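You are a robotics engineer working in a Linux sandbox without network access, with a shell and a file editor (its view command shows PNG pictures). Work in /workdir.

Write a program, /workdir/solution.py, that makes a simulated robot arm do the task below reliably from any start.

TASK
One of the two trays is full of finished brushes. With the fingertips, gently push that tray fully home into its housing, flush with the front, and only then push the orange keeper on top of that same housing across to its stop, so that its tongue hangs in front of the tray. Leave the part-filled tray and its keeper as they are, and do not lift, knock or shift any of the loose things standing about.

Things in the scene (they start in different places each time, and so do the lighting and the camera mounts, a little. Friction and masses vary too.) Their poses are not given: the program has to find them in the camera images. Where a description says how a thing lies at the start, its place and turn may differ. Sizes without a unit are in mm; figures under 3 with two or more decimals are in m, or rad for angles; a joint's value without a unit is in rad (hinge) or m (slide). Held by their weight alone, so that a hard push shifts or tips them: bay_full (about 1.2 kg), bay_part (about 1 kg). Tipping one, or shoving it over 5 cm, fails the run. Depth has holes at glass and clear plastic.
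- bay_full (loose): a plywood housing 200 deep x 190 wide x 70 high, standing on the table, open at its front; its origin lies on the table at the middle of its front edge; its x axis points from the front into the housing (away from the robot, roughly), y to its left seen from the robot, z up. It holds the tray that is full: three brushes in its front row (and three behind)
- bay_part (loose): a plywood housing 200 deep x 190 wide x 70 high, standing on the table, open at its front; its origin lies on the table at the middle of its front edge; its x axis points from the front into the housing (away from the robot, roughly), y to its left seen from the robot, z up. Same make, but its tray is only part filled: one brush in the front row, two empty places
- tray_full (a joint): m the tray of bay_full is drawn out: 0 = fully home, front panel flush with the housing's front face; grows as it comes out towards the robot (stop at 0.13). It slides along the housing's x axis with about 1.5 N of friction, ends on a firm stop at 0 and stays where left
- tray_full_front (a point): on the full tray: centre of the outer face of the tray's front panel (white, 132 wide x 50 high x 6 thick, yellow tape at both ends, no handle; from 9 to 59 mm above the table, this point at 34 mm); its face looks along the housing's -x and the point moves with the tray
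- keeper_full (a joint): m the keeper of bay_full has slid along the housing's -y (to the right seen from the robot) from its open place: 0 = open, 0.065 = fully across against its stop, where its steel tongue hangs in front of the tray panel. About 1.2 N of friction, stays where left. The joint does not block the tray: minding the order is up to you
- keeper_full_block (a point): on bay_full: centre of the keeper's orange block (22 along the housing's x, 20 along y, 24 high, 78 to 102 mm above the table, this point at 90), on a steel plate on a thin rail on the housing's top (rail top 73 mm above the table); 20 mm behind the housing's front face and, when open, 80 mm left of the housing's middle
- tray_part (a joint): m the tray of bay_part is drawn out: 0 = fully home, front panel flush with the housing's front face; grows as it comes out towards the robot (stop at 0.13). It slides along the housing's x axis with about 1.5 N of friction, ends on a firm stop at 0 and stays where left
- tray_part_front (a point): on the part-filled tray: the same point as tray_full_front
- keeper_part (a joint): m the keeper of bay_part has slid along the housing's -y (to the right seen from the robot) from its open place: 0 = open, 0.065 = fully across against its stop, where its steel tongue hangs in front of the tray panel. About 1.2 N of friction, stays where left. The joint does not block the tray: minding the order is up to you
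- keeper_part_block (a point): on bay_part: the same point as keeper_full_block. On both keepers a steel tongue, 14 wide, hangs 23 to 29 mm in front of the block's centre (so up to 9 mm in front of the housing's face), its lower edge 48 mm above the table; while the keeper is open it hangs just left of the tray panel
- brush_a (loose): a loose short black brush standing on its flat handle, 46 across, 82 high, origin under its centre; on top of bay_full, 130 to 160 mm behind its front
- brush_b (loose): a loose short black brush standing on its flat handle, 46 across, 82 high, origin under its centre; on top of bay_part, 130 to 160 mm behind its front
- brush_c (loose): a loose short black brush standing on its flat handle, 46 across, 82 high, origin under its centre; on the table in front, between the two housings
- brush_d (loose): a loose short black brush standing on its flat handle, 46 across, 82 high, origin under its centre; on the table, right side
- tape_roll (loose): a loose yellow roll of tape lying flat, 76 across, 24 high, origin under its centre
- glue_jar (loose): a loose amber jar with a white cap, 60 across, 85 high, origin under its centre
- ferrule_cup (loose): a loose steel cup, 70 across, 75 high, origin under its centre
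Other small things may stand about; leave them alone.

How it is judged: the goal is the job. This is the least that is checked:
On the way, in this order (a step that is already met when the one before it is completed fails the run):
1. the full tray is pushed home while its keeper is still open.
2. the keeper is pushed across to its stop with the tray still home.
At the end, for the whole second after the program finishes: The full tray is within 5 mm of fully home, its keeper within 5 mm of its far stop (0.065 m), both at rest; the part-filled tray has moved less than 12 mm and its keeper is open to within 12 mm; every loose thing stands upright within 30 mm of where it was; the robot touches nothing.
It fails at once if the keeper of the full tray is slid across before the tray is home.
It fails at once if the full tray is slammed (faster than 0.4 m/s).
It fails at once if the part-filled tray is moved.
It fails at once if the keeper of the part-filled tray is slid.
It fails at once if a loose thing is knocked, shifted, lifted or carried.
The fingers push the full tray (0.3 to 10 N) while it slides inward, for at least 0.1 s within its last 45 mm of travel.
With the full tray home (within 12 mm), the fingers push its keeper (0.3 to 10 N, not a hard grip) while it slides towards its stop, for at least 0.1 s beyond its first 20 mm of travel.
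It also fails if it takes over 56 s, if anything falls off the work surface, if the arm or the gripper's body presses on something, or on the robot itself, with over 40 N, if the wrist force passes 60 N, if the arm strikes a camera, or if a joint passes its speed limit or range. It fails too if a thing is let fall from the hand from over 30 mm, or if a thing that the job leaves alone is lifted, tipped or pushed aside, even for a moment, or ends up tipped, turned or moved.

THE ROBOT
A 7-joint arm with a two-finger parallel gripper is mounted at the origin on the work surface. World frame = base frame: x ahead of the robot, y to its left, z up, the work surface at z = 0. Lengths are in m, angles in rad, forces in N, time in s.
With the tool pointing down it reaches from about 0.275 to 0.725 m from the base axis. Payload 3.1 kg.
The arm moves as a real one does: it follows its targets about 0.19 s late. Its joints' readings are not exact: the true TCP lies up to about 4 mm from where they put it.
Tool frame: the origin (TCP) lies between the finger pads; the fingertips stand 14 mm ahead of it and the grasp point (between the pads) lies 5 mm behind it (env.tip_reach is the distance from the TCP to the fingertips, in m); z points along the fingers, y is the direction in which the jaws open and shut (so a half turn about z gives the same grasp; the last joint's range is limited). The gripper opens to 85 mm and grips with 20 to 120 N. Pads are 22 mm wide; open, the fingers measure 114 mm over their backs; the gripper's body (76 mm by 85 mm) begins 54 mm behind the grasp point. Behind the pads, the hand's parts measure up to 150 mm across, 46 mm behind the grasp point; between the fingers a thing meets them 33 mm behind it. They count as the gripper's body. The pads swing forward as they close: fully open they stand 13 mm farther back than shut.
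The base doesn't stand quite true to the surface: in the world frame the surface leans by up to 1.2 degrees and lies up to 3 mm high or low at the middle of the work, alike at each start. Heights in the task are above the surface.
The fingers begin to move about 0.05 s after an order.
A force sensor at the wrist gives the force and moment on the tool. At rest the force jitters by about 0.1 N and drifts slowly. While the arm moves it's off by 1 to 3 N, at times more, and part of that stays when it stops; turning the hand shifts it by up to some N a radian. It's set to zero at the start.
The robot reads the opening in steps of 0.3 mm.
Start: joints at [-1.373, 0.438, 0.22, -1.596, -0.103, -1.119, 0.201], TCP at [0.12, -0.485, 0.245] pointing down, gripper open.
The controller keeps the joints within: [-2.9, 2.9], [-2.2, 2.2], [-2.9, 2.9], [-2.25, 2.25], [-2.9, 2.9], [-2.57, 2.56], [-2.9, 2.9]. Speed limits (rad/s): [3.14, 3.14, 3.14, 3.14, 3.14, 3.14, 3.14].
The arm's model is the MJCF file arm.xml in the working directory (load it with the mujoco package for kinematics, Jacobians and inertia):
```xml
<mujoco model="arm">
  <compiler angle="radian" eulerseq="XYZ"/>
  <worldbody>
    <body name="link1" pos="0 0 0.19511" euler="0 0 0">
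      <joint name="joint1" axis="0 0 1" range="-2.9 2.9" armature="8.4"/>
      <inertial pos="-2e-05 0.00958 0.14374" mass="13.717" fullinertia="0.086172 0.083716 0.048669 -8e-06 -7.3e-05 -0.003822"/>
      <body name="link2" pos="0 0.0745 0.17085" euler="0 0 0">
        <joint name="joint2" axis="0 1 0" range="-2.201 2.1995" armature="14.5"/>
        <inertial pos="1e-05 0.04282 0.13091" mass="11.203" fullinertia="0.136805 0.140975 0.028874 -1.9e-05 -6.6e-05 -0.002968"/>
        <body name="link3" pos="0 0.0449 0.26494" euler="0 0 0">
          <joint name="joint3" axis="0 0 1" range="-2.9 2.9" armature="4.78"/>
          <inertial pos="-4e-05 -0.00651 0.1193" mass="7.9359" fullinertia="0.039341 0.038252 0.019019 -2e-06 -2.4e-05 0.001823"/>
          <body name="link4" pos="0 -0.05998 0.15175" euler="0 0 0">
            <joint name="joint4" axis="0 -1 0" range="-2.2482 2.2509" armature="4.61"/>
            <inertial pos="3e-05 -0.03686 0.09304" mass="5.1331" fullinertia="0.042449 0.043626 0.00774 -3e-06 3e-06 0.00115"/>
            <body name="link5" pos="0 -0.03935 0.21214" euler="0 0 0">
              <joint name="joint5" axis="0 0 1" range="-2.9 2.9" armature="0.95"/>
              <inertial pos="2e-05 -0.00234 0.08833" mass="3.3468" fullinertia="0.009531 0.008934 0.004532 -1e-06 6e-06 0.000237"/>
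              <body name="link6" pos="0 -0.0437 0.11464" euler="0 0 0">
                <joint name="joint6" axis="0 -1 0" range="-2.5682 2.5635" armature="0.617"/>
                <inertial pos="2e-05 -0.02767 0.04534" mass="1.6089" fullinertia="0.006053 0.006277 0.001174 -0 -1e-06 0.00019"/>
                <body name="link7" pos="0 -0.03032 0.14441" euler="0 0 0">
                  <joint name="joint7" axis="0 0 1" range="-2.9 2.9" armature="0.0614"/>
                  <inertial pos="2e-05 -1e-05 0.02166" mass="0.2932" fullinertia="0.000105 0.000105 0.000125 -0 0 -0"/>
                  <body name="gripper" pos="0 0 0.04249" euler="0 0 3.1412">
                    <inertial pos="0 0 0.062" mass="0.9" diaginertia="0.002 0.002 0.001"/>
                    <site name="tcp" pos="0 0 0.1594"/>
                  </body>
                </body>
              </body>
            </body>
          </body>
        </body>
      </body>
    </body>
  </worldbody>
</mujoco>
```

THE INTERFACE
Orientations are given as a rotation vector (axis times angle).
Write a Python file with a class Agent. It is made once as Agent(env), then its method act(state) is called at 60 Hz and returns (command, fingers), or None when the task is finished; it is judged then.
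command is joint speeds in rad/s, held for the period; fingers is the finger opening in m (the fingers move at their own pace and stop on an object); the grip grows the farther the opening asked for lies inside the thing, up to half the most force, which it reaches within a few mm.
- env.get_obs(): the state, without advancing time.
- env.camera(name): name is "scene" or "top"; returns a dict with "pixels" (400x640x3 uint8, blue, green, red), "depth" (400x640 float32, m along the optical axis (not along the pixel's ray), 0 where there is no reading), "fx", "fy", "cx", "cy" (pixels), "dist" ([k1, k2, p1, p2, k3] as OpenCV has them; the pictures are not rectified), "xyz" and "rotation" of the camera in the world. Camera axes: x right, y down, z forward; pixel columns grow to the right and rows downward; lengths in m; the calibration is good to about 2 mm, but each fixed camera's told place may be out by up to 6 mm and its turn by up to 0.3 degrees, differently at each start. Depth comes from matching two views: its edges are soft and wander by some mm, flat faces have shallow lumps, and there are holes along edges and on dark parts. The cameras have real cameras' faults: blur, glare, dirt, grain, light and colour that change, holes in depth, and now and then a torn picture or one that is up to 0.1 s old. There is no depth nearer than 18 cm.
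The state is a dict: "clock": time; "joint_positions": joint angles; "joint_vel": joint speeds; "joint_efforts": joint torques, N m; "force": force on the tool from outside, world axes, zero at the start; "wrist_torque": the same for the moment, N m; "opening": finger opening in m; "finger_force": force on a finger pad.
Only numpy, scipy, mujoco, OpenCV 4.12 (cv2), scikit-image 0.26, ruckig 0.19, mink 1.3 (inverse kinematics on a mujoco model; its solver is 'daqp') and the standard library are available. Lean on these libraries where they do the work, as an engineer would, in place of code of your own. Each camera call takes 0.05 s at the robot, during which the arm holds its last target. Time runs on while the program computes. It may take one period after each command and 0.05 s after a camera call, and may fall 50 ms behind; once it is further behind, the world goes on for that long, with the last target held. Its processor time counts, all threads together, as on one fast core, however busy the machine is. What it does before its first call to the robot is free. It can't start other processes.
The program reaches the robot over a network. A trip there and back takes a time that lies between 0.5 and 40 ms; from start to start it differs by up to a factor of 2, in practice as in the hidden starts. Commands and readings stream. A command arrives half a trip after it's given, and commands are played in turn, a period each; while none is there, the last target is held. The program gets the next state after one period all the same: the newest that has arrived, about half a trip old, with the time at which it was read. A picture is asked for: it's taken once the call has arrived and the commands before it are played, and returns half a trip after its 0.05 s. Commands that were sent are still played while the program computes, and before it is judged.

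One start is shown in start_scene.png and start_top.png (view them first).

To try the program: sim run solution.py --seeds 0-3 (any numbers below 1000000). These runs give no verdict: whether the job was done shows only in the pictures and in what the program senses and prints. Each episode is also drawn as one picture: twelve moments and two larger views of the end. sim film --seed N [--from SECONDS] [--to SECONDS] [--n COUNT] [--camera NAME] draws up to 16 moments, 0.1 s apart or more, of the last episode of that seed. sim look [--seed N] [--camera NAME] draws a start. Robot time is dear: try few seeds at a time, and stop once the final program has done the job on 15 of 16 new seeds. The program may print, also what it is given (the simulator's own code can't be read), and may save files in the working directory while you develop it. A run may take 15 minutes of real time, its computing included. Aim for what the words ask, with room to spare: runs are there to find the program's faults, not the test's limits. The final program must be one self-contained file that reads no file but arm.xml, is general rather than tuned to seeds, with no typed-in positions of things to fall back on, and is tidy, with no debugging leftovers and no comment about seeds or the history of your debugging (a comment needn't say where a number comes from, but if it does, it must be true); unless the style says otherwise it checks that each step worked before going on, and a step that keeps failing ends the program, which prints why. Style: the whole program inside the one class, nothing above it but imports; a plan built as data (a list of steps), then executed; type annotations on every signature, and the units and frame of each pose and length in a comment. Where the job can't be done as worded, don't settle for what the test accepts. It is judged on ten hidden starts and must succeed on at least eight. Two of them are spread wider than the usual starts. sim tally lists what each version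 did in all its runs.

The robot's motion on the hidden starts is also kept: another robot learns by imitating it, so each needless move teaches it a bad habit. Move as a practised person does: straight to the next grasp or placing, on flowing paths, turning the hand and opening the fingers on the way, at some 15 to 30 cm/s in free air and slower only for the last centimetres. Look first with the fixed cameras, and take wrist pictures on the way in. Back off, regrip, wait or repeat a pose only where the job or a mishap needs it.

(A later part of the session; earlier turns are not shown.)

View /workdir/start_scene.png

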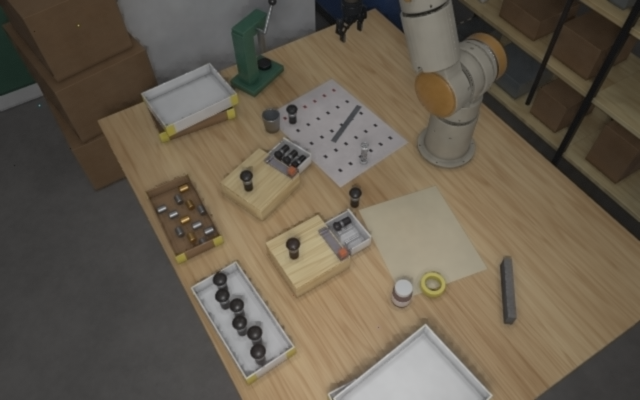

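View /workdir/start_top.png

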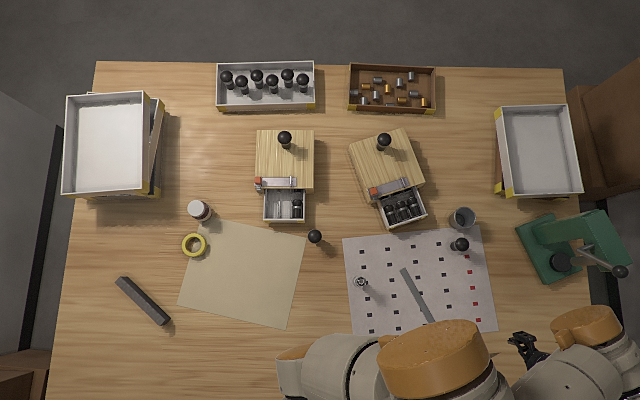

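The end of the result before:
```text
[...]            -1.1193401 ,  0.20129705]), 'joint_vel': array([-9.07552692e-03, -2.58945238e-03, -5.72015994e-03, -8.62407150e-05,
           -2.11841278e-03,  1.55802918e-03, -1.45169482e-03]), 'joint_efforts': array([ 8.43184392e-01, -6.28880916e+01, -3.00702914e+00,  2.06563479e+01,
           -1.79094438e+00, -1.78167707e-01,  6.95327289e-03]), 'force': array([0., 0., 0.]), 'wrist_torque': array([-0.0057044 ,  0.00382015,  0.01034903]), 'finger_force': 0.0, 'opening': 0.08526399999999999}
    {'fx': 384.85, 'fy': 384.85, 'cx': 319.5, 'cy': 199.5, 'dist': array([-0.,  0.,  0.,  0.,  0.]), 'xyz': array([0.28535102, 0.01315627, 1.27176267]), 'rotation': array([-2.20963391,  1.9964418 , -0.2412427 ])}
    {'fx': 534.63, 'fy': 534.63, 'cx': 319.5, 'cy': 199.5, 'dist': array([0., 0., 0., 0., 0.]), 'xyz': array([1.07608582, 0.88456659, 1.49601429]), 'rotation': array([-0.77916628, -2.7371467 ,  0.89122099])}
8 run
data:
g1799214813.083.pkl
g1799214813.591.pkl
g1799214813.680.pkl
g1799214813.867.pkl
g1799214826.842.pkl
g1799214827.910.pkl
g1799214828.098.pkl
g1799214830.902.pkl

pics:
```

```bash
cd /workdir; cat > dev/view.py <<'E'
import numpy as np, pickle, glob, cv2
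from scipy.spatial.transform import Rotation as R
def cloud(c):
    v,u=np.mgrid[:400,:640]
    d=c['depth']
    p=np.stack([(u-c['cx'])/c['fx']*d,(v-c['cy'])/c['fy']*d,d],-1)
    return p@R.from_rotvec(c['rotation']).as_matrix().T+c['xyz']
if __name__=='__main__':
  fs=sorted(glob.glob('data/*.pkl'))
  T=[];S=[];H=[];H2=[]
  for f in fs:
    d=pickle.load(open(f,'rb'))
    T.append(cv2.resize(d['top'][0]['pixels'][90:290,170:490],None,fx=2.5,fy=2.5,interpolation=cv2.INTER_CUBIC))
    S.append(cv2.resize(d['scene'][0]['pixels'][110:310,160:480],None,fx=2.5,fy=2.5,interpolation=cv2.INTER_CUBIC))
    for cam,L,sl in(('top',H,np.s_[90:290,170:490]),('scene',H2,np.s_[110:310,160:480])):
      z=cloud(d[cam][0])[...,2]
      h=cv2.applyColorMap(np.clip((z+.02)/.14*255,0,255).astype('u1'),cv2.COLORMAP_TURBO);h[d[cam][0]['depth']==0]=0
      L.append(cv2.resize(h[sl],None,fx=2.5,fy=2.5,interpolation=cv2.INTER_NEAREST))
  g=lambda L:np.vstack([np.hstack(L[i:i+2]) for i in range(0,len(L),2)])
  cv2.imwrite('dev/T.png',g(T));cv2.imwrite('dev/S.png',g(S));cv2.imwrite('dev/H.png',g(H[:2]+H2[:2]))
E
python dev/view.py
```

View /workdir/dev/T.png

View /workdir/dev/H.png

View /workdir/dev/S.png

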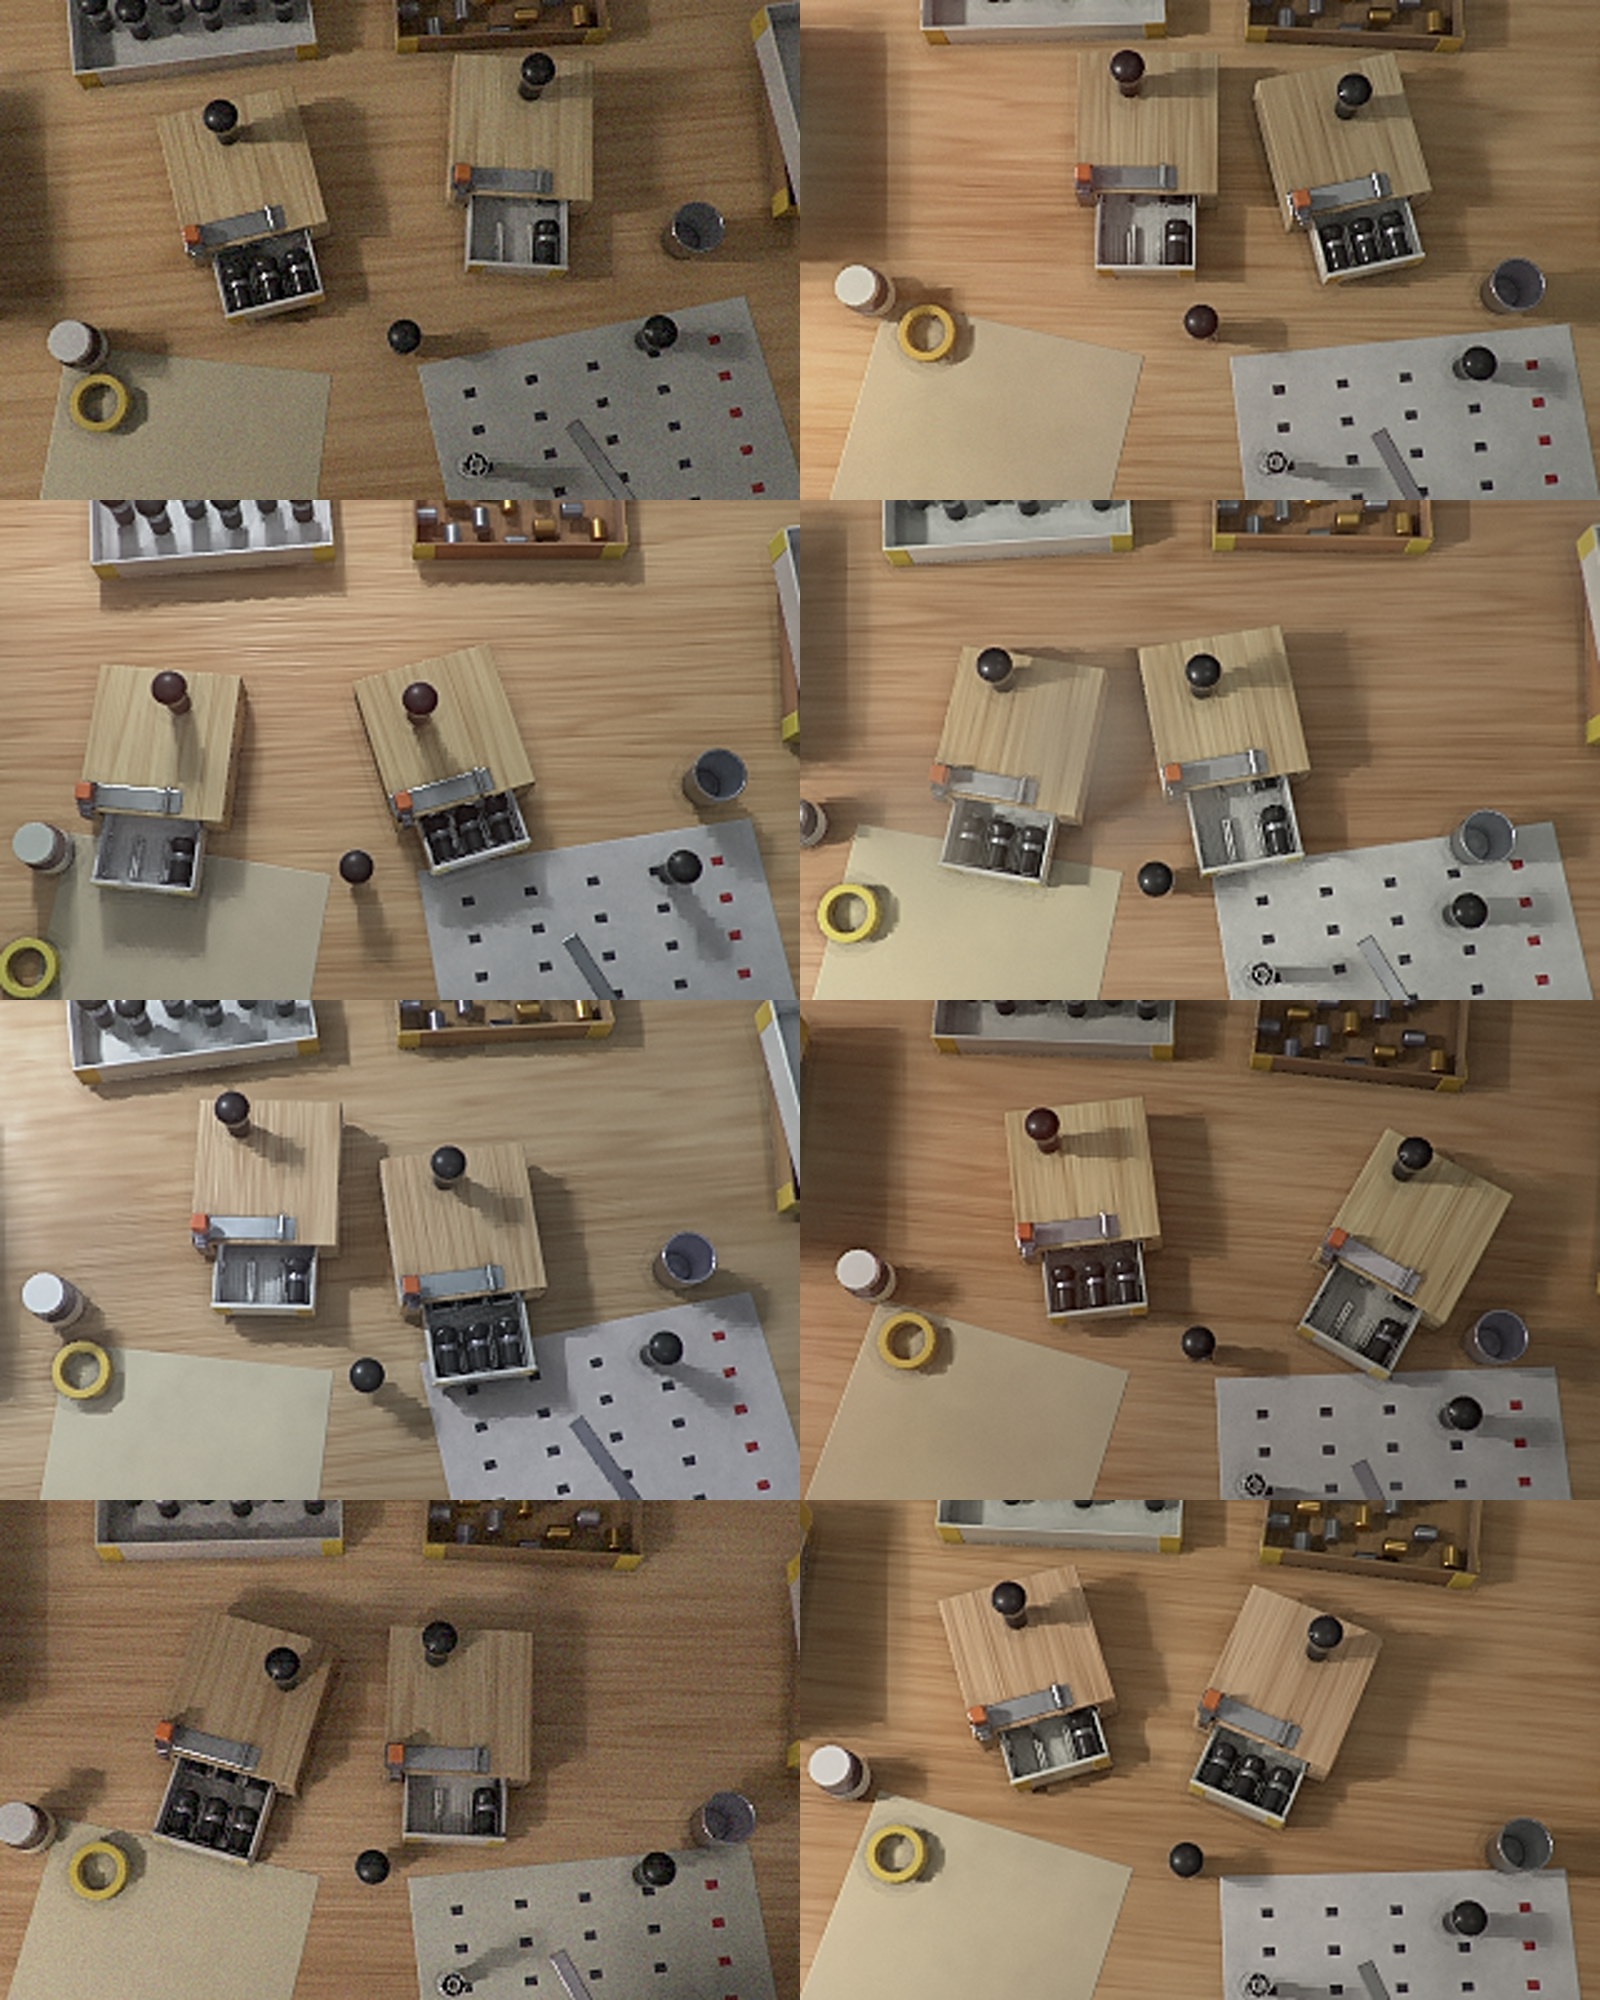

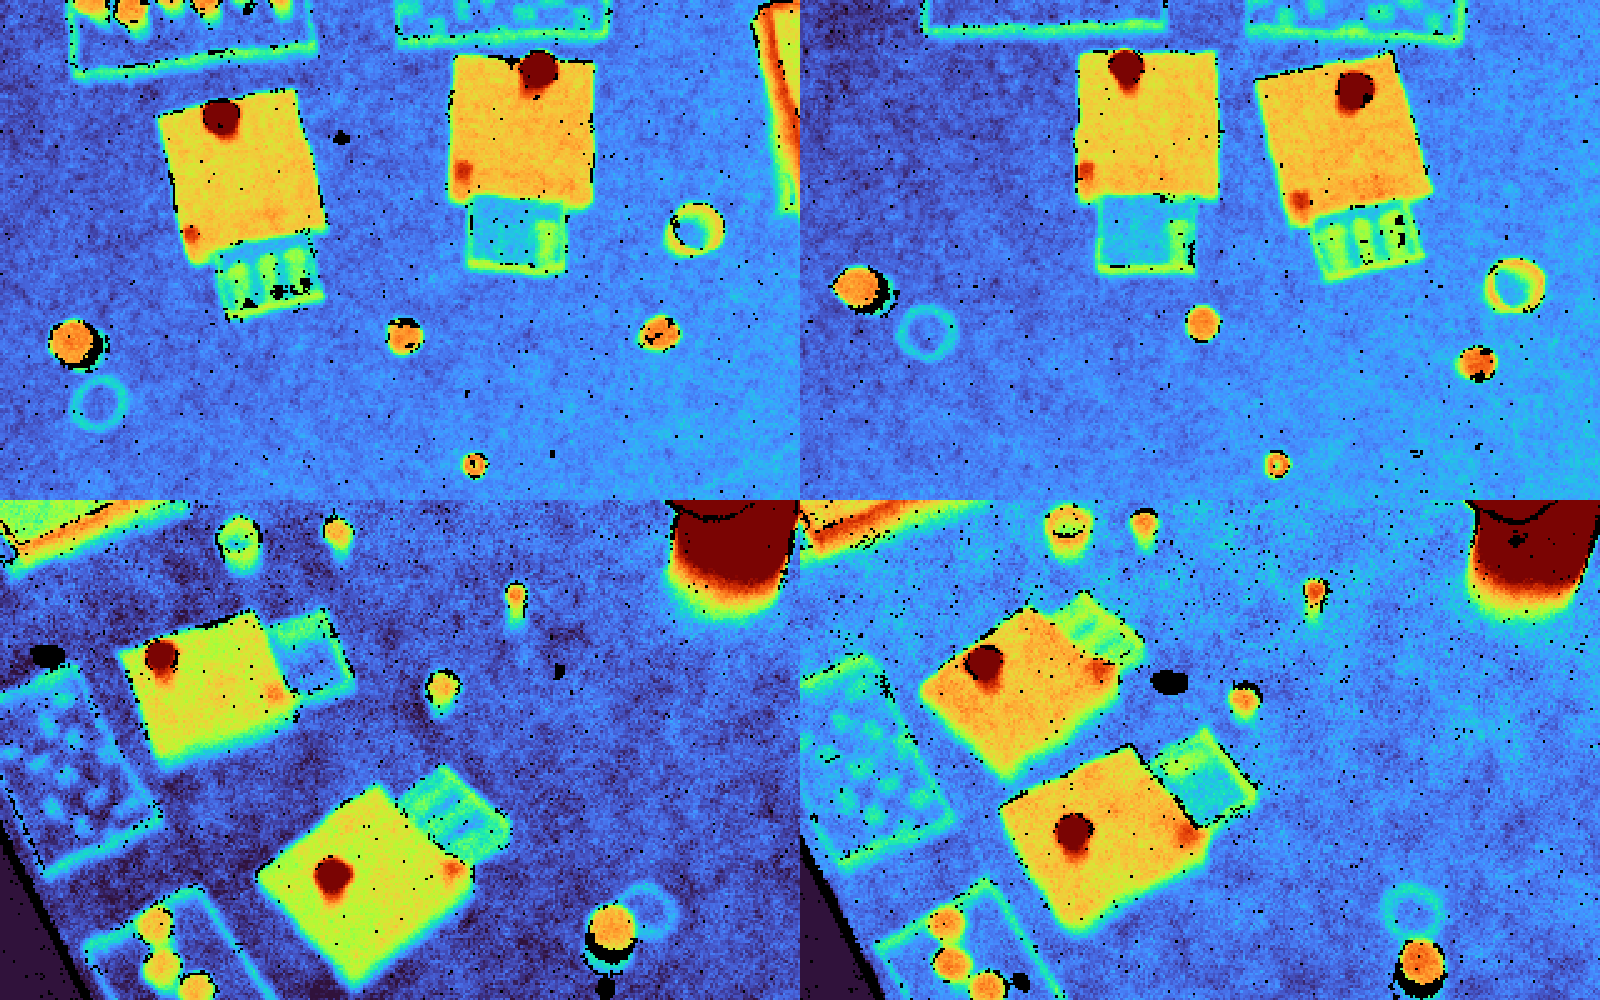

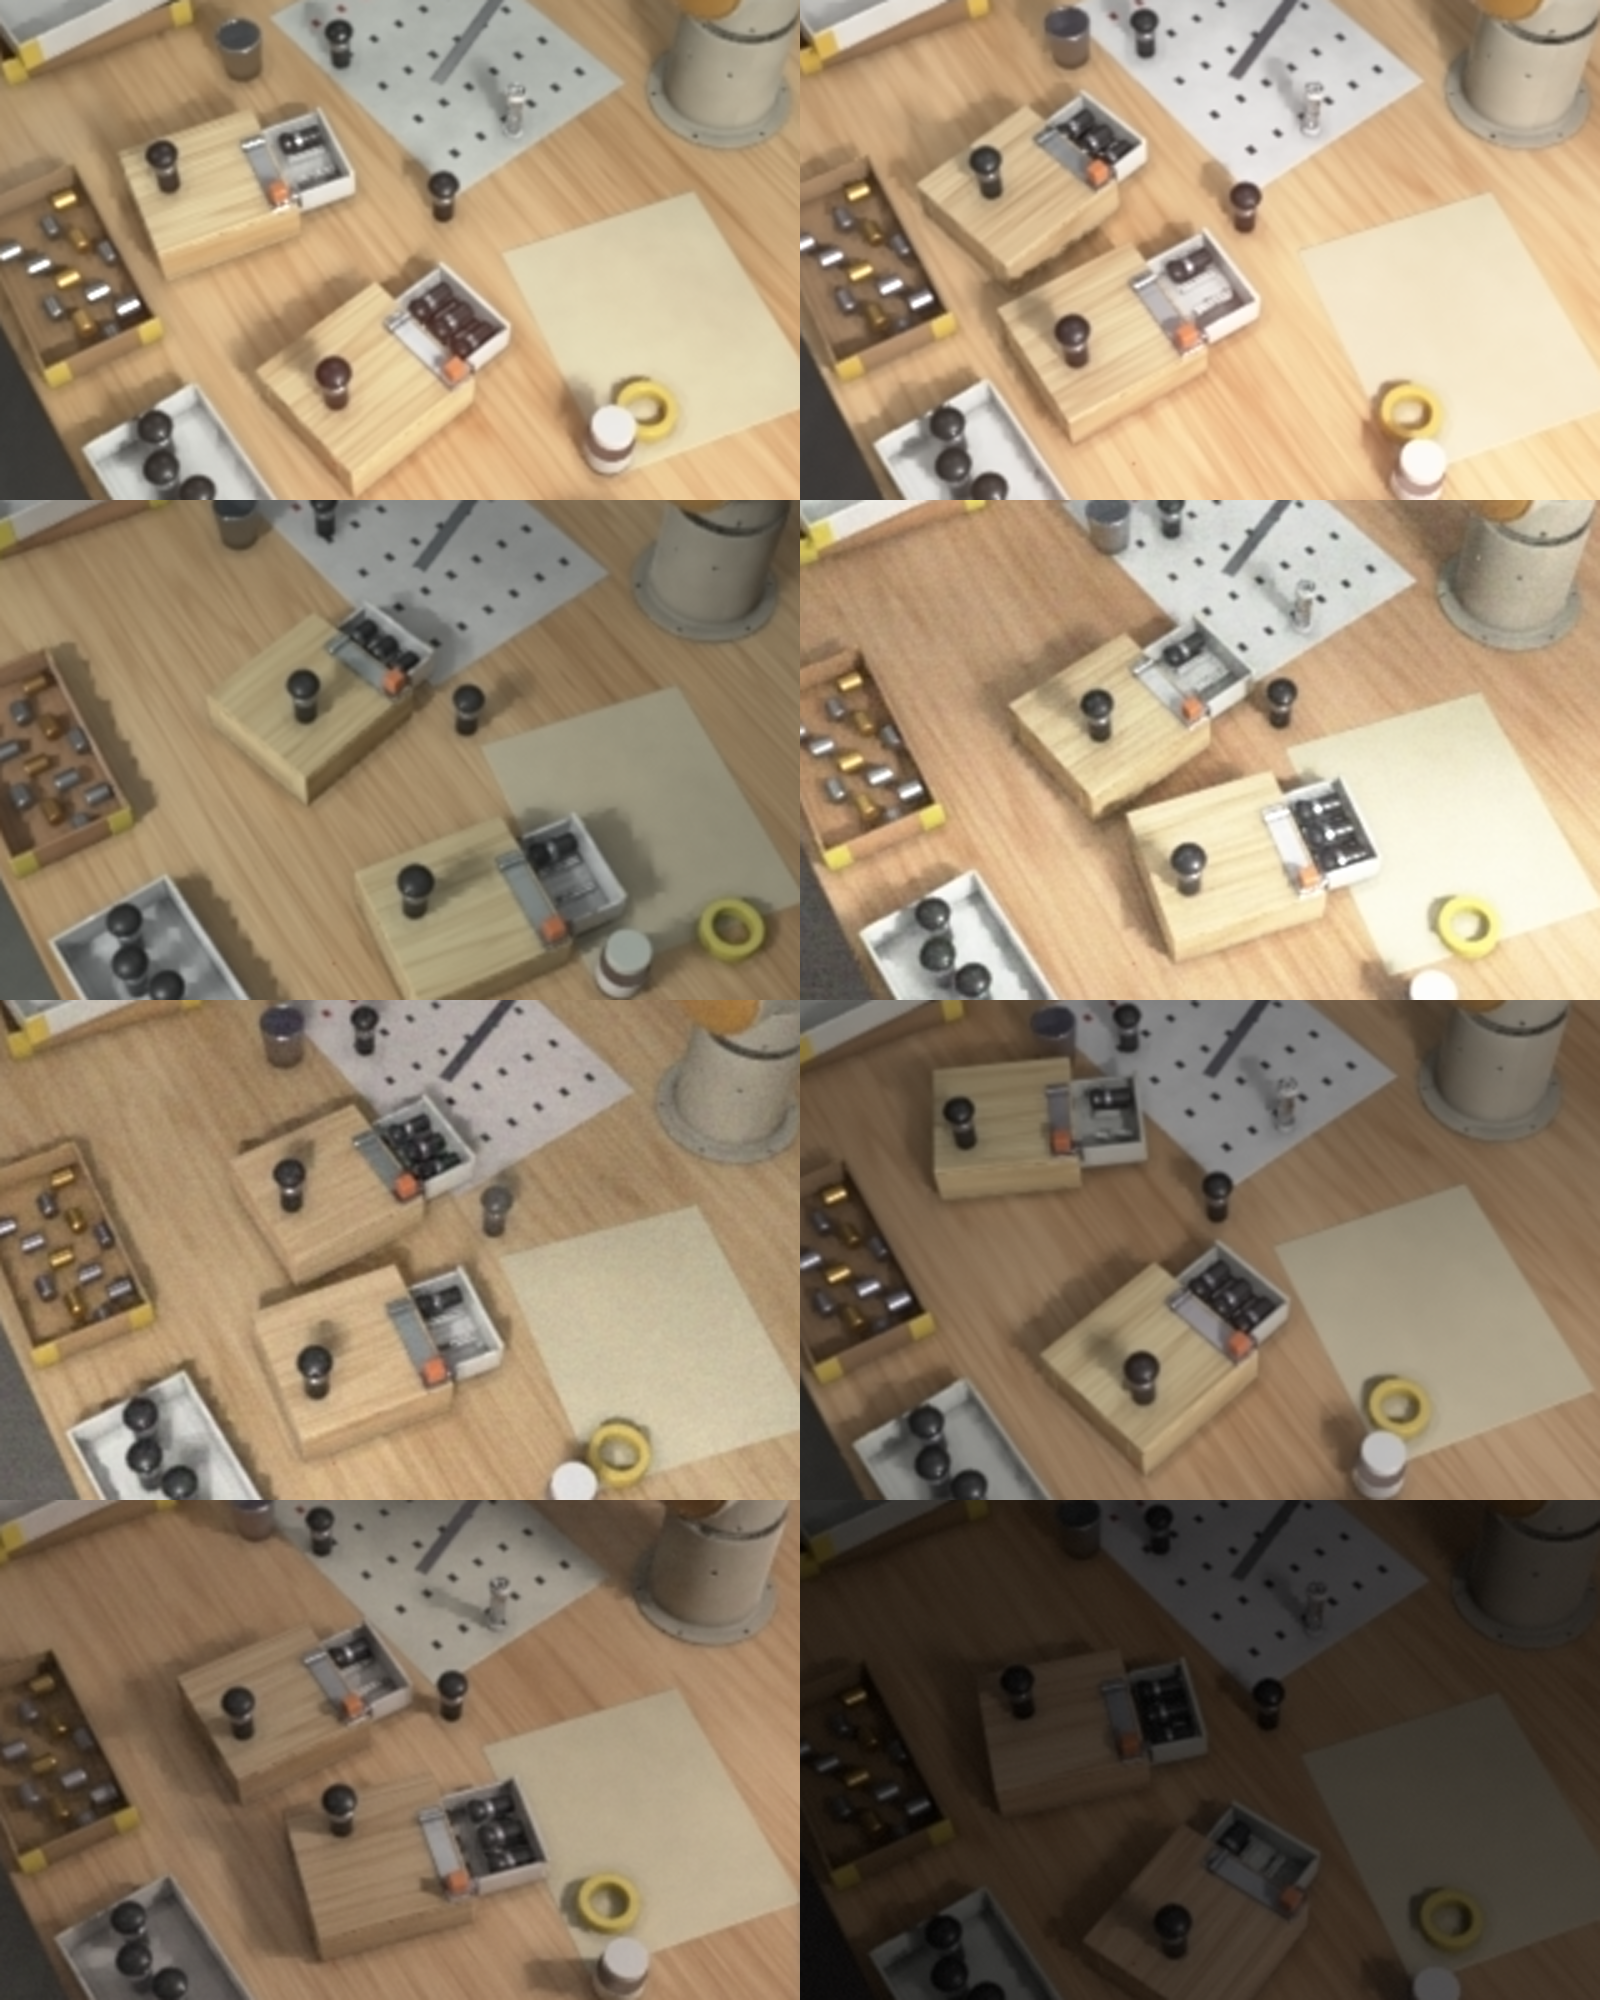

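```bash
cd /workdir; cat > dev/plane.py <<'E'
import sys; sys.path.insert(0,'dev')
from view import *
import mujoco
np.set_printoptions(precision=4,suppress=True,linewidth=150)
for f in sorted(glob.glob('data/*.pkl')):
    d=pickle.load(open(f,'rb')); o=[]
    for cam in('top','scene'):
      for c in d[cam][:2]:
        P=cloud(c)[c['depth']>0]
        P=P[(P[:,0]>.25)&(P[:,0]<.8)&(abs(P[:,1])<.45)&(abs(P[:,2])<.04)]
        A=np.c_[P[:,0]-.55,P[:,1],np.ones(len(P))];k=np.ones(len(P),bool)
        for t in(.015,.008,.005,.005):
            w=np.linalg.lstsq(A[k],P[k,2],rcond=None)[0];k=abs(A@w-P[:,2])<t
        o+=[w*1000]
    print(np.round(o,1).tolist())
c=d['top'][0];z=cloud(c)[...,2]
h=cv2.applyColorMap(np.clip((z+.02)/.4*255,0,255).astype('u1'),cv2.COLORMAP_TURBO);h[c['depth']==0]=0
P=cloud(c)
im=np.zeros((600,900),'f4');k=(c['depth']>0)&(P[...,0]>-.2)&(P[...,0]<.99)&(abs(P[...,1])<.89)
Q=P[k];np.maximum.at(im,(((1-Q[:,0])*500).astype(int),((.9-Q[:,1])*500).astype(int)),Q[:,2]+.02)
im=cv2.dilate(im,np.ones((2,2)))
cv2.imwrite('dev/h.png',cv2.applyColorMap(np.clip(im/.4*255,0,255).astype('u1'),cv2.COLORMAP_TURBO))
m=mujoco.MjModel.from_xml_path('arm.xml');D=mujoco.MjData(m)
for q in(d['state']['joint_positions'],[-1.373, 0.438, 0.22, -1.596, -0.103, -1.119, 0.201]):
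  D.qpos[:]=q;mujoco.mj_kinematics(m,D);print(D.site_xpos,D.site_xmat.reshape(3,3))
E
python dev/plane.py
```

View /workdir/dev/h.png

```text
[[-11.0, -10.1, 1.3], [-10.7, -10.2, 1.2], [-12.2, -5.0, -7.3], [-11.3, -7.2, -7.0]]
[[-13.9, -14.1, 2.3], [-13.3, -14.3, 2.4], [-9.6, -11.9, 3.4], [-12.1, -11.6, 3.3]]
[[-15.2, -7.0, -1.1], [-14.0, -5.9, -1.0], [-14.4, -8.4, 0.1], [-10.9, -9.0, 0.1]]
[[-12.6, -9.0, 3.9], [-13.1, -9.4, 3.8], [-18.6, -7.2, 3.5], [-18.6, -7.5, 3.4]]
[[-15.2, -10.1, -3.8], [-14.9, -10.3, -3.9], [-13.0, -16.5, 2.4], [-12.9, -14.3, 2.1]]
[[-12.9, -9.4, -5.7], [-13.7, -8.7, -5.8], [-15.3, -11.8, -3.3], [-15.3, -13.9, -2.9]]
[[-10.5, -13.5, 4.3], [-11.4, -12.8, 4.3], [-7.6, -8.2, 0.3], [-8.1, -9.7, 0.4]]
[[-8.4, -10.4, 0.6], [-8.3, -11.1, 0.6], [-17.8, -8.7, -3.0], [-15.5, -9.0, -3.0]]
[[ 0.1193 -0.4817  0.2398]] [[ 0.2401 -0.9708 -0.0025]
 [-0.9707 -0.2401  0.0132]
 [-0.0134 -0.0008 -0.9999]]
[[ 0.1197 -0.4855  0.2451]] [[ 0.2397 -0.9708  0.    ]
 [-0.9708 -0.2397  0.    ]
 [-0.     -0.0001 -1.    ]]
```

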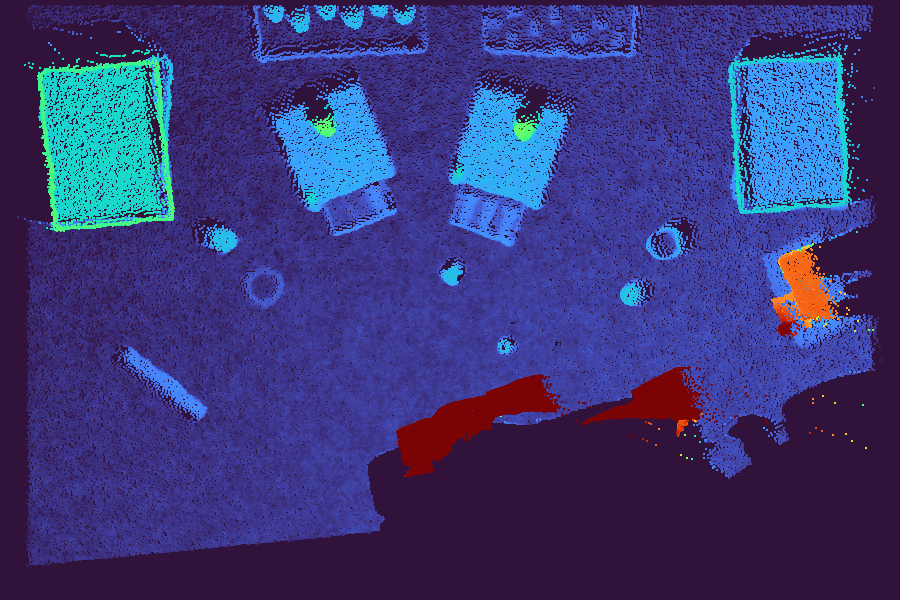

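```bash
cd /workdir; cat > solution.py <<'E'
"""Push the full brush tray home, then slide its keeper across."""
from __future__ import annotations

from collections import deque
from typing import Any, Callable, Generator, NamedTuple

import cv2
import mink
import mujoco
import numpy as np
from scipy import ndimage
from scipy.interpolate import CubicSpline
from scipy.optimize import least_squares
from scipy.spatial.transform import Rotation, Slerp


class Agent:
    DT = 1 / 60
    LID_DEPTH, LID_WIDTH, LID_HEIGHT = 0.200, 0.190, 0.070
    PANEL_WIDTH, PANEL_TOP = 0.132, 0.059
    MAX_DRAW = 0.130
    BLOCK = np.array([0.020, 0.080, 0.090])
    BLOCK_TOP = 0.102
    KEEPER_TRAVEL = 0.065

    class Failed(Exception):
        """A step did not work."""

    class View(NamedTuple):
        pixels: np.ndarray
        points: np.ndarray
        height: np.ndarray
        plane: np.ndarray
        camera: dict

    def __init__(self, env: Any) -> None:
        self.env = env

    # ---------------------------------------------------------------- seeing

    def _view(self, name: str, count: int, plane: np.ndarray | None = None) -> Agent.View:
        shots = [self.env.camera(name) for _ in range(count)]
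        cam = shots[0]
        depths = np.sort([s["depth"] for s in shots], axis=0)
        middle = (count + (depths == 0).sum(0) - 1) // 2 + (count > 1)*0
        holes = (depths == 0).sum(0)
        middle = np.minimum((count + holes) // 2, count - 1)
        depth = np.take_along_axis(depths, middle[None], 0)[0]
        depth[depth == 0] = np.nan
        row, col = np.indices(depth.shape, dtype=np.float32)
        rays = np.dstack([(col - cam["cx"]) / cam["fx"], (row - cam["cy"]) / cam["fy"], np.ones_like(col)])
        points = (rays * depth[..., None]) @ Rotation.from_rotvec(cam["rotation"]).as_matrix().T + cam["xyz"]
        if plane is None:
            plane = self._fit_table(points[::3, ::3].reshape(-1, 3))
        height = points[..., 2] - points[..., :2] @ plane[:2] - plane[2]
        pixels = np.mean([s["pixels"] for s in shots], axis=0, dtype=np.float32)
        return self.View(pixels, points, height.astype(np.float32), plane, cam)

    def _fit_table(self, points: np.ndarray) -> np.ndarray:
        x, y, z = points.T
        points = points[(x > 0.25) & (x < 0.8) & (abs(y) < 0.45) & (abs(z) < 0.035)]
        basis = np.c_[points[:, :2], np.ones(len(points))]
        keep = np.ones(len(points), bool)
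        for band in (0.015, 0.008, 0.005, 0.005):
            plane = np.linalg.lstsq(basis[keep], points[keep, 2], rcond=None)[0]
            keep = abs(basis @ plane - points[:, 2]) < band
        return plane

    def _sample(self, view: Agent.View, image: np.ndarray, xy: np.ndarray, height: float) -> np.ndarray:
        cam = view.camera
        world = np.dstack([xy, xy @ view.plane[:2] + view.plane[2] + height])
        local = (world - cam["xyz"]) @ Rotation.from_rotvec(cam["rotation"]).as_matrix()
        pixel = local[..., :2] / local[..., 2:] * [cam["fx"], cam["fy"]] + [cam["cx"], cam["cy"]]
        return cv2.remap(image, pixel.astype(np.float32), None, cv2.INTER_LINEAR, borderMode=cv2.BORDER_REPLICATE)

    @staticmethod
    def _grid(x0: float, x1: float, y0: float, y1: float, step: float) -> np.ndarray:
        return np.dstack(np.meshgrid(np.arange(x0, x1 + step / 2, step), np.arange(y0, y1 + step / 2, step), indexing="ij"))

    @staticmethod
    def _turn(xy: np.ndarray, yaw: float) -> np.ndarray:
        c, s = np.cos(yaw), np.sin(yaw)
        return xy @ np.array([[c, s], [-s, c]])

    def _lid_distance(self, xy: np.ndarray) -> np.ndarray:
        return np.maximum(abs(xy[..., 0] - self.LID_DEPTH / 2) - self.LID_DEPTH / 2, abs(xy[..., 1]) - self.LID_WIDTH / 2)

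    def _find_housings(self, view: Agent.View) -> list[np.ndarray]:
        step = 0.005
        world = self._grid(0.2, 1.05, -0.65, 0.65, step)
        seen = self._sample(view, view.height, world, self.LID_HEIGHT)
        lid = np.where(abs(seen - self.LID_HEIGHT) < 0.012, 1.0, np.where(seen < self.LID_HEIGHT, -1.0, 0.0))
        layers = np.dstack([lid, (seen > 0.008) & (seen < 0.058)]).astype(np.float32)
        patch = self._grid(-0.17, 0.17, -0.17, 0.17, step)
        yaws = np.radians(np.arange(-60, 61, 5))
        scores = []
        for yaw in yaws:
            local = self._turn(patch, -yaw) + [self.LID_DEPTH / 2, 0]
            edge = self._lid_distance(local)
            inside, rim = edge < 0, (edge >= 0) & (edge < 0.02)
            tray = (abs(local[..., 0] + 0.03) < 0.03) & (abs(local[..., 1]) < self.PANEL_WIDTH / 2)
            template = np.dstack([0.5 * inside / inside.sum() - 0.3 * rim / rim.sum(), 0.2 * tray / tray.sum()])
            scores.append(cv2.matchTemplate(layers, template.astype(np.float32), cv2.TM_CCORR))
        scores = np.array(scores)
        half = len(patch) // 2
        centres = world[half:-half, half:-half]
        poses = []
        for _ in range(2):
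            k, i, j = np.unravel_index(scores.argmax(), scores.shape)
            self.dbg.append(scores[k, i, j])
            front = centres[i, j] - self._turn(np.array([self.LID_DEPTH / 2, 0]), yaws[k])
            poses.append(self._refine_housing(view, np.r_[front, yaws[k]]))
            scores[:, np.linalg.norm(centres - centres[i, j], axis=-1) < 0.17] = -1
        self.dbg.append(scores.max())
        return poses

    def _refine_housing(self, view: Agent.View, pose: np.ndarray) -> np.ndarray:
        local = self._grid(-0.02, 0.22, -0.115, 0.115, 0.003)
        world = self._turn(local, pose[2]) + pose[:2]
        seen = self._sample(view, view.height, world, self.LID_HEIGHT)
        use = (abs(self._lid_distance(local)) < 0.018) & (seen < self.LID_HEIGHT + 0.012)
        world, on_lid = world[use], np.clip((seen[use] - 0.045) / 0.02, 0, 1)

        def misfit(p: np.ndarray) -> np.ndarray:
            edge = self._lid_distance(self._turn(world - p[:2], -p[2])) - p[3]
            return 0.5 - 0.5 * np.tanh(edge / 0.003) - on_lid

        return least_squares(misfit, np.r_[pose, 0.0], x_scale=[1, 1, 10, 1], loss="soft_l1", f_scale=0.3, max_nfev=15).x[:3]

    def _tray_draw(self, view: Agent.View, pose: np.ndarray) -> float:
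        local = self._grid(-self.MAX_DRAW - 0.025, 0.0, -0.055, 0.055, 0.001)
        seen = self._sample(view, view.height, self._turn(local, pose[2]) + pose[:2], self.PANEL_TOP)
        raised = (seen > 0.04).sum(1) / np.maximum(np.isfinite(seen).sum(1), 1)
        return -local[np.argmax(raised > 0.6), 0, 0]

    def _tray_filling(self, view: Agent.View, pose: np.ndarray, draw: float) -> float:
        local = self._grid(-draw + 0.018, min(-draw + 0.06, -0.012), -0.052, 0.052, 0.002)
        seen = self._sample(view, view.height, self._turn(local, pose[2]) + pose[:2], 0.04)
        return float(np.mean(~(seen < 0.026)))

    def _find_block(self, view: Agent.View, pose: np.ndarray) -> tuple[np.ndarray, float]:
        step = 0.002
        local = self._grid(-0.02, 0.06, -0.02, 0.12, step)
        colour = self._sample(view, view.pixels, self._turn(local, pose[2]) + pose[:2], self.BLOCK_TOP - 0.004)
        redness = ndimage.gaussian_filter(np.log((colour[..., 2] + 3) / (colour[..., 1] + 3)), 0.003 / step)
        contrast = redness - np.percentile(redness, 80)
        labels, _ = ndimage.label(contrast > 0.5 * contrast.max())
        return local[labels == labels.flat[contrast.argmax()]].mean(0), float(contrast.max())
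E
cat > dev/per.py <<'E'
import sys,time; sys.path[:0]=['.','dev']
from view import *
from solution import Agent
np.set_printoptions(precision=1,suppress=True,linewidth=170)
class Env:
    tip_reach=.014
    def __init__(s,d): s.d=d;s.i=0
    def camera(s,n): s.i+=1; return s.d[n][s.i%3]
ims=[]
for f in sorted(glob.glob('data/g*.pkl')):
    a=Agent(Env(pickle.load(open(f,'rb'))));a.dbg=[]
    t=time.process_time()
    v=a._view('top',3);s=a._view('scene',3);t1=time.process_time()
    ps=a._find_housings(v);t2=time.process_time()
    print(np.array(a.dbg)*100,round(t1-t,3),round(t2-t1,3))
    for p in ps:
        dr=a._tray_draw(v,p);b,c=a._find_block(v,p);b2,c2=a._find_block(s,p)
        print('   ',p*[1e3,1e3,57.3],round(dr,3),round(a._tray_filling(v,p,dr),2),b*1e3,round(c,2),b2*1e3,round(c2,2))
        g=a._grid(-.16,.23,-.13,.13,.001)[::-1,::-1]
        im=a._sample(v,v.pixels,a._turn(g,p[2])+p[:2],.065).astype('u1').copy()
        cv2.rectangle(im,(35,30),(225,230),(0,255,0));cv2.line(im,(40,230+int(dr*1e3)),(80,230+int(dr*1e3)),(0,0,255));ims.append(im)
cv2.imwrite('dev/p.png',np.vstack([np.hstack(ims[i:i+8]) for i in range(0,16,8)]))
E
python dev/per.py
```

View /workdir/dev/p.png

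```text
[89.1 88.7 -2.4] 0.465 0.658
    [623.2 145.4   8.6] 0.092 0.76 [19.1 78.8] 0.36 [ 4.5 81.6] 0.16
    [ 647.8 -205.4   -8.9] 0.094 0.24 [20.6 79.8] 0.36 [15.  92.9] 0.26
[89.6 89.4 -2. ] 0.22 0.681
    [646.6  61.4   1.3] 0.1 0.24 [20.4 80. ] 0.33 [30.5 90.1] 0.25
    [ 636.1 -219.8   13.6] 0.081 0.78 [20.7 78.2] 0.38 [27.9 86. ] 0.29
[89.1 88.9  3.7] 0.174 0.64
    [509.  298.9  -6.9] 0.09 0.29 [22.4 82.4] 0.33 [35.4 82.2] 0.35
    [ 510.6 -107.1   14.5] 0.069 0.76 [22.2 79.5] 0.33 [35.3 75.9] 0.31
[89.7 88.4 -0.1] 0.174 0.584
    [524.5 214.3 -11.6] 0.087 0.82 [21.5 81.1] 0.18 [ 9.2 82.9] 0.18
    [545.3 -83.2   8.7] 0.103 0.23 [22.9 78.9] 0.3 [14.4 87.6] 0.25
[89.1 88.8 -1. ] 0.139 0.622
    [ 506.7 -125.7    2.1] 0.099 0.78 [23.9 80.1] 0.4 [28.5 79.3] 0.34
    [604.6 137.7  -6.5] 0.084 0.27 [20.9 80.3] 0.34 [25.1 80.4] 0.32
[88.1 86.8  0.1] 0.119 0.643
    [592.1 130.8  12.5] 0.09 0.73 [21.8 80.3] 0.34 [15.2 78.6] 0.3
    [ 567.1 -250.4  -26.3] 0.099 0.26 [20.2 81. ] 0.36 [21.4 76.6] 0.33
[89.5 88.1  0.2] 0.164 0.609
    [565.7 188.2 -14.4] 0.104 0.8 [23.4 82. ] 0.38 [35.3 93.6] 0.26
    [ 562.2 -110.8   -1.2] 0.079 0.26 [22.9 80.2] 0.33 [36.7 89.2] 0.28
[88.2 87.6 -4.7] 0.119 0.663
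    [614.9 194.4  22.8] 0.071 0.26 [21.6 80. ] 0.27 [19.  90.5] 0.24
    [610.9 -86.1 -18. ] 0.084 0.75 [20.8 79.8] 0.31 [13.3 85.4] 0.26
```

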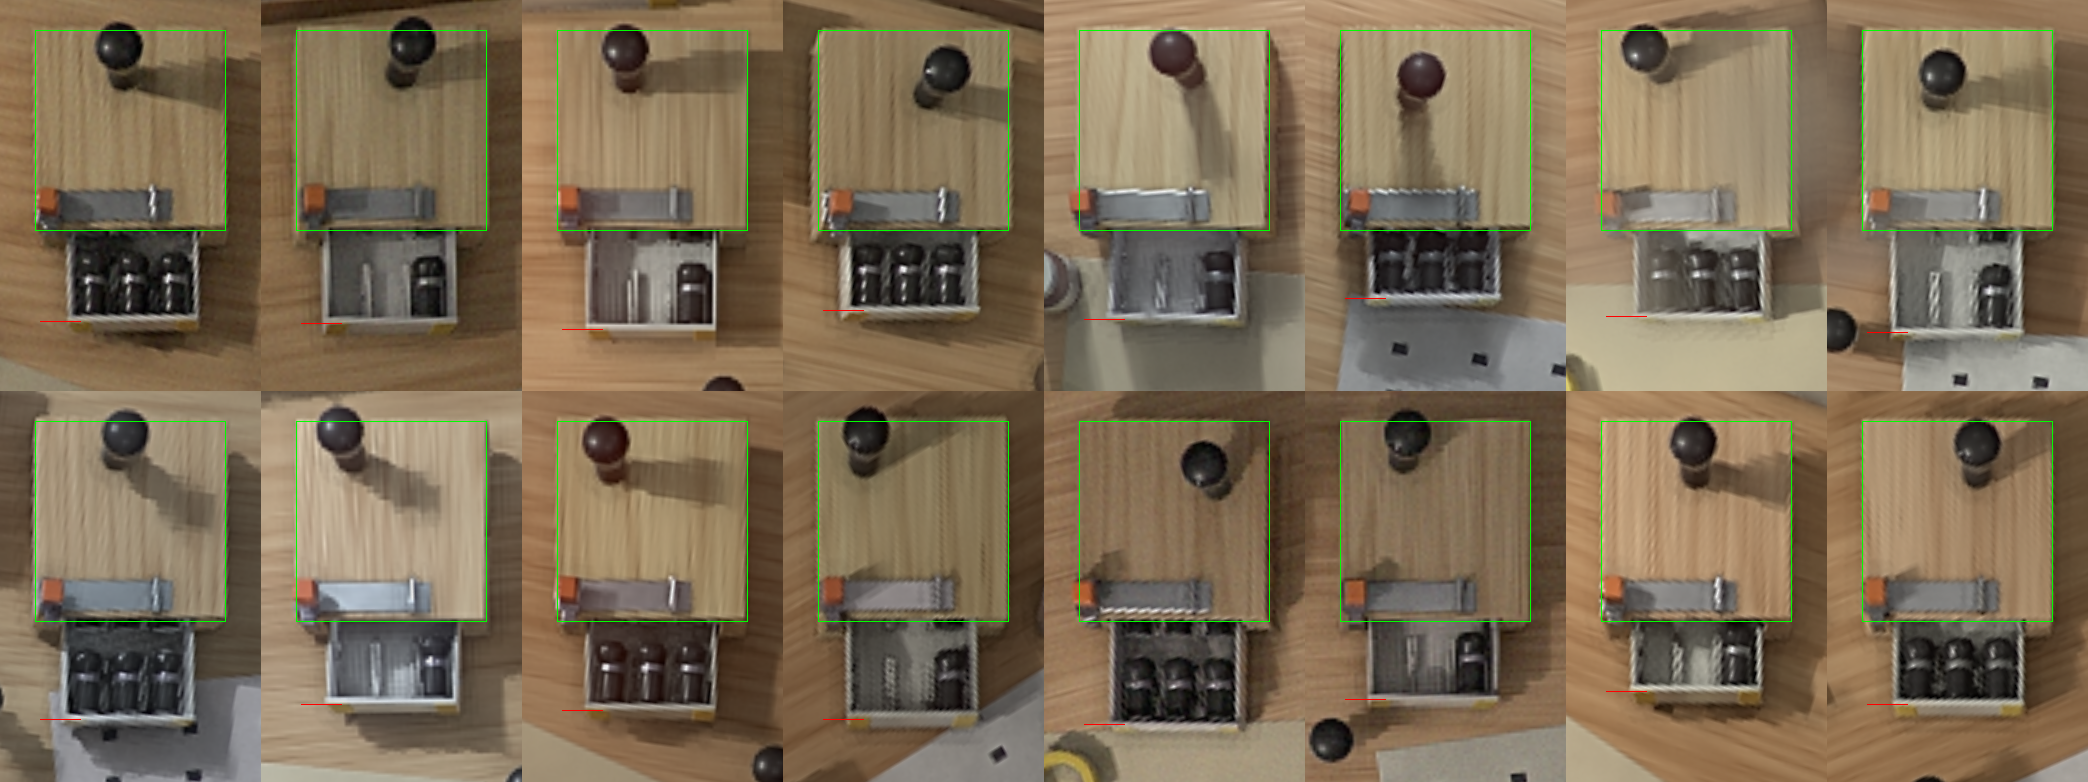

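```bash
cd /workdir; cat > dev/reach.py <<'E'
import numpy as np,mujoco,mink,time
from scipy.spatial.transform import Rotation as R
np.set_printoptions(precision=2,suppress=True,linewidth=170)
m=mujoco.MjModel.from_xml_path('arm.xml')
q0=np.array([-1.373, 0.438, 0.22, -1.596, -0.103, -1.119, 0.201])
for z in(.04,.09):
 for r in(.28,.32,.36,.40,.44,.68,.72,.76):
  for tilt in(0,14):
    c=mink.Configuration(m);q=q0.copy();q[0]=0;c.update(q)
    t=mink.FrameTask('tcp','site',1,.3);p=mink.PostureTask(m,[0,0,.02,0,.0,0,0]);p.set_target(q)
    Rm=R.from_euler('ZYX',[0,-np.radians(tilt),np.pi]).as_matrix()
    t.set_target(mink.SE3.from_rotation_and_translation(mink.SO3.from_matrix(Rm),np.array([r,0,z])-.014*Rm[:,2]))
    t0=time.process_time()
    for i in range(100):
        v=mink.solve_ik(c,[t,p],1/60,'daqp',1e-3);c.integrate_inplace(v,1/60)
    print(z,r,tilt,c.q,np.linalg.norm(t.compute_error(c)[:3]).round(4),round((time.process_time()-t0)*10,2),'ms')
E
python dev/reach.py
```

```text
0.04 0.28 0 [ 0.33  0.64 -0.22 -2.25  0.46 -0.3  -0.29] 0.0008 0.64 ms
0.04 0.28 14 [ 0.39  0.79 -0.62 -2.25  1.66 -0.44 -1.64] 0.0056 0.56 ms
0.04 0.32 0 [ 0.21  0.6  -0.05 -2.25  0.11 -0.3   0.06] 0.0005 0.4 ms
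0.04 0.32 14 [ 0.2   0.63 -0.26 -2.25  1.35 -0.16 -1.32] 0.0016 0.49 ms
0.04 0.36 0 [ 0.05  0.57  0.13 -2.25 -0.21 -0.33  0.36] 0.0002 0.35 ms
0.04 0.36 14 [ 0.21  0.61 -0.11 -2.25  0.75 -0.05 -0.62] 0.0005 0.42 ms
0.04 0.4 0 [-0.04  0.59  0.22 -2.17 -0.31 -0.41  0.43] 0.0 0.36 ms
0.04 0.4 14 [ 0.22  0.63 -0.07 -2.25  0.21 -0.02 -0.04] 0.0002 0.46 ms
0.04 0.44 0 [-0.04  0.64  0.22 -2.03 -0.28 -0.5   0.38] 0.0 0.49 ms
0.04 0.44 14 [ 0.18  0.66 -0.05 -2.21 -0.17 -0.03  0.32] 0.0002 0.63 ms
0.04 0.68 0 [-0.01  1.08  0.22 -0.97 -0.22 -1.12  0.19] 0.0 0.61 ms
0.04 0.68 14 [-0.04  0.9   0.22 -1.46 -0.35 -0.58  0.35] 0.0 0.6 ms
0.04 0.72 0 [ 0.01  1.22  0.22 -0.64 -0.21 -1.29  0.15] 0.0 0.61 ms
0.04 0.72 14 [-0.03  0.98  0.22 -1.26 -0.32 -0.69  0.29] 0.0 0.63 ms
0.04 0.76 0 [ 0.02  1.38  0.45 -0.22 -0.44 -1.55  0.11] 0.0044 0.61 ms
0.04 0.76 14 [-0.02  1.07  0.22 -1.03 -0.29 -0.82  0.24] 0.0 0.6 ms
0.09 0.28 0 [ 0.38  0.48 -0.25 -2.25  0.27 -0.44 -0.09] 0.0011 0.53 ms
0.09 0.28 14 [ 0.56  0.61 -0.64 -2.25  1.22 -0.36 -1.1 ] 0.0032 0.39 ms
0.09 0.32 0 [ 0.18  0.44 -0.02 -2.25  0.02 -0.46  0.15] 0.0006 0.35 ms
0.09 0.32 14 [ 0.45  0.53 -0.4  -2.25  0.83 -0.23 -0.67] 0.0014 0.68 ms
0.09 0.36 0 [-0.03  0.42  0.22 -2.25 -0.19 -0.49  0.34] 0.0 0.6 ms
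0.09 0.36 14 [ 0.36  0.5  -0.24 -2.25  0.44 -0.18 -0.26] 0.0007 0.68 ms
0.09 0.4 0 [-0.03  0.48  0.22 -2.12 -0.19 -0.56  0.32] 0.0 0.66 ms
0.09 0.4 14 [ 0.25  0.49 -0.1  -2.25  0.06 -0.17  0.11] 0.0005 0.49 ms
0.09 0.44 0 [-0.04  0.54  0.22 -1.99 -0.19 -0.64  0.3 ] 0.0 0.43 ms
0.09 0.44 14 [ 0.11  0.49  0.05 -2.25 -0.31 -0.18  0.45] 0.0003 0.35 ms
0.09 0.68 0 [-0.01  1.02  0.22 -0.93 -0.2  -1.21  0.18] 0.0 0.62 ms
0.09 0.68 14 [-0.04  0.82  0.22 -1.43 -0.29 -0.68  0.3 ] 0.0 0.49 ms
0.09 0.72 0 [ 0.02  1.17  0.22 -0.6  -0.21 -1.39  0.14] 0.0 0.63 ms
0.09 0.72 14 [-0.03  0.91  0.22 -1.23 -0.28 -0.78  0.26] 0.0 0.55 ms
0.09 0.76 0 [-0.    1.29  0.53 -0.25 -0.51 -1.61  0.13] 0.0053 0.58 ms
0.09 0.76 14 [-0.02  1.01  0.22 -1.   -0.26 -0.91  0.22] 0.0 0.59 ms
```

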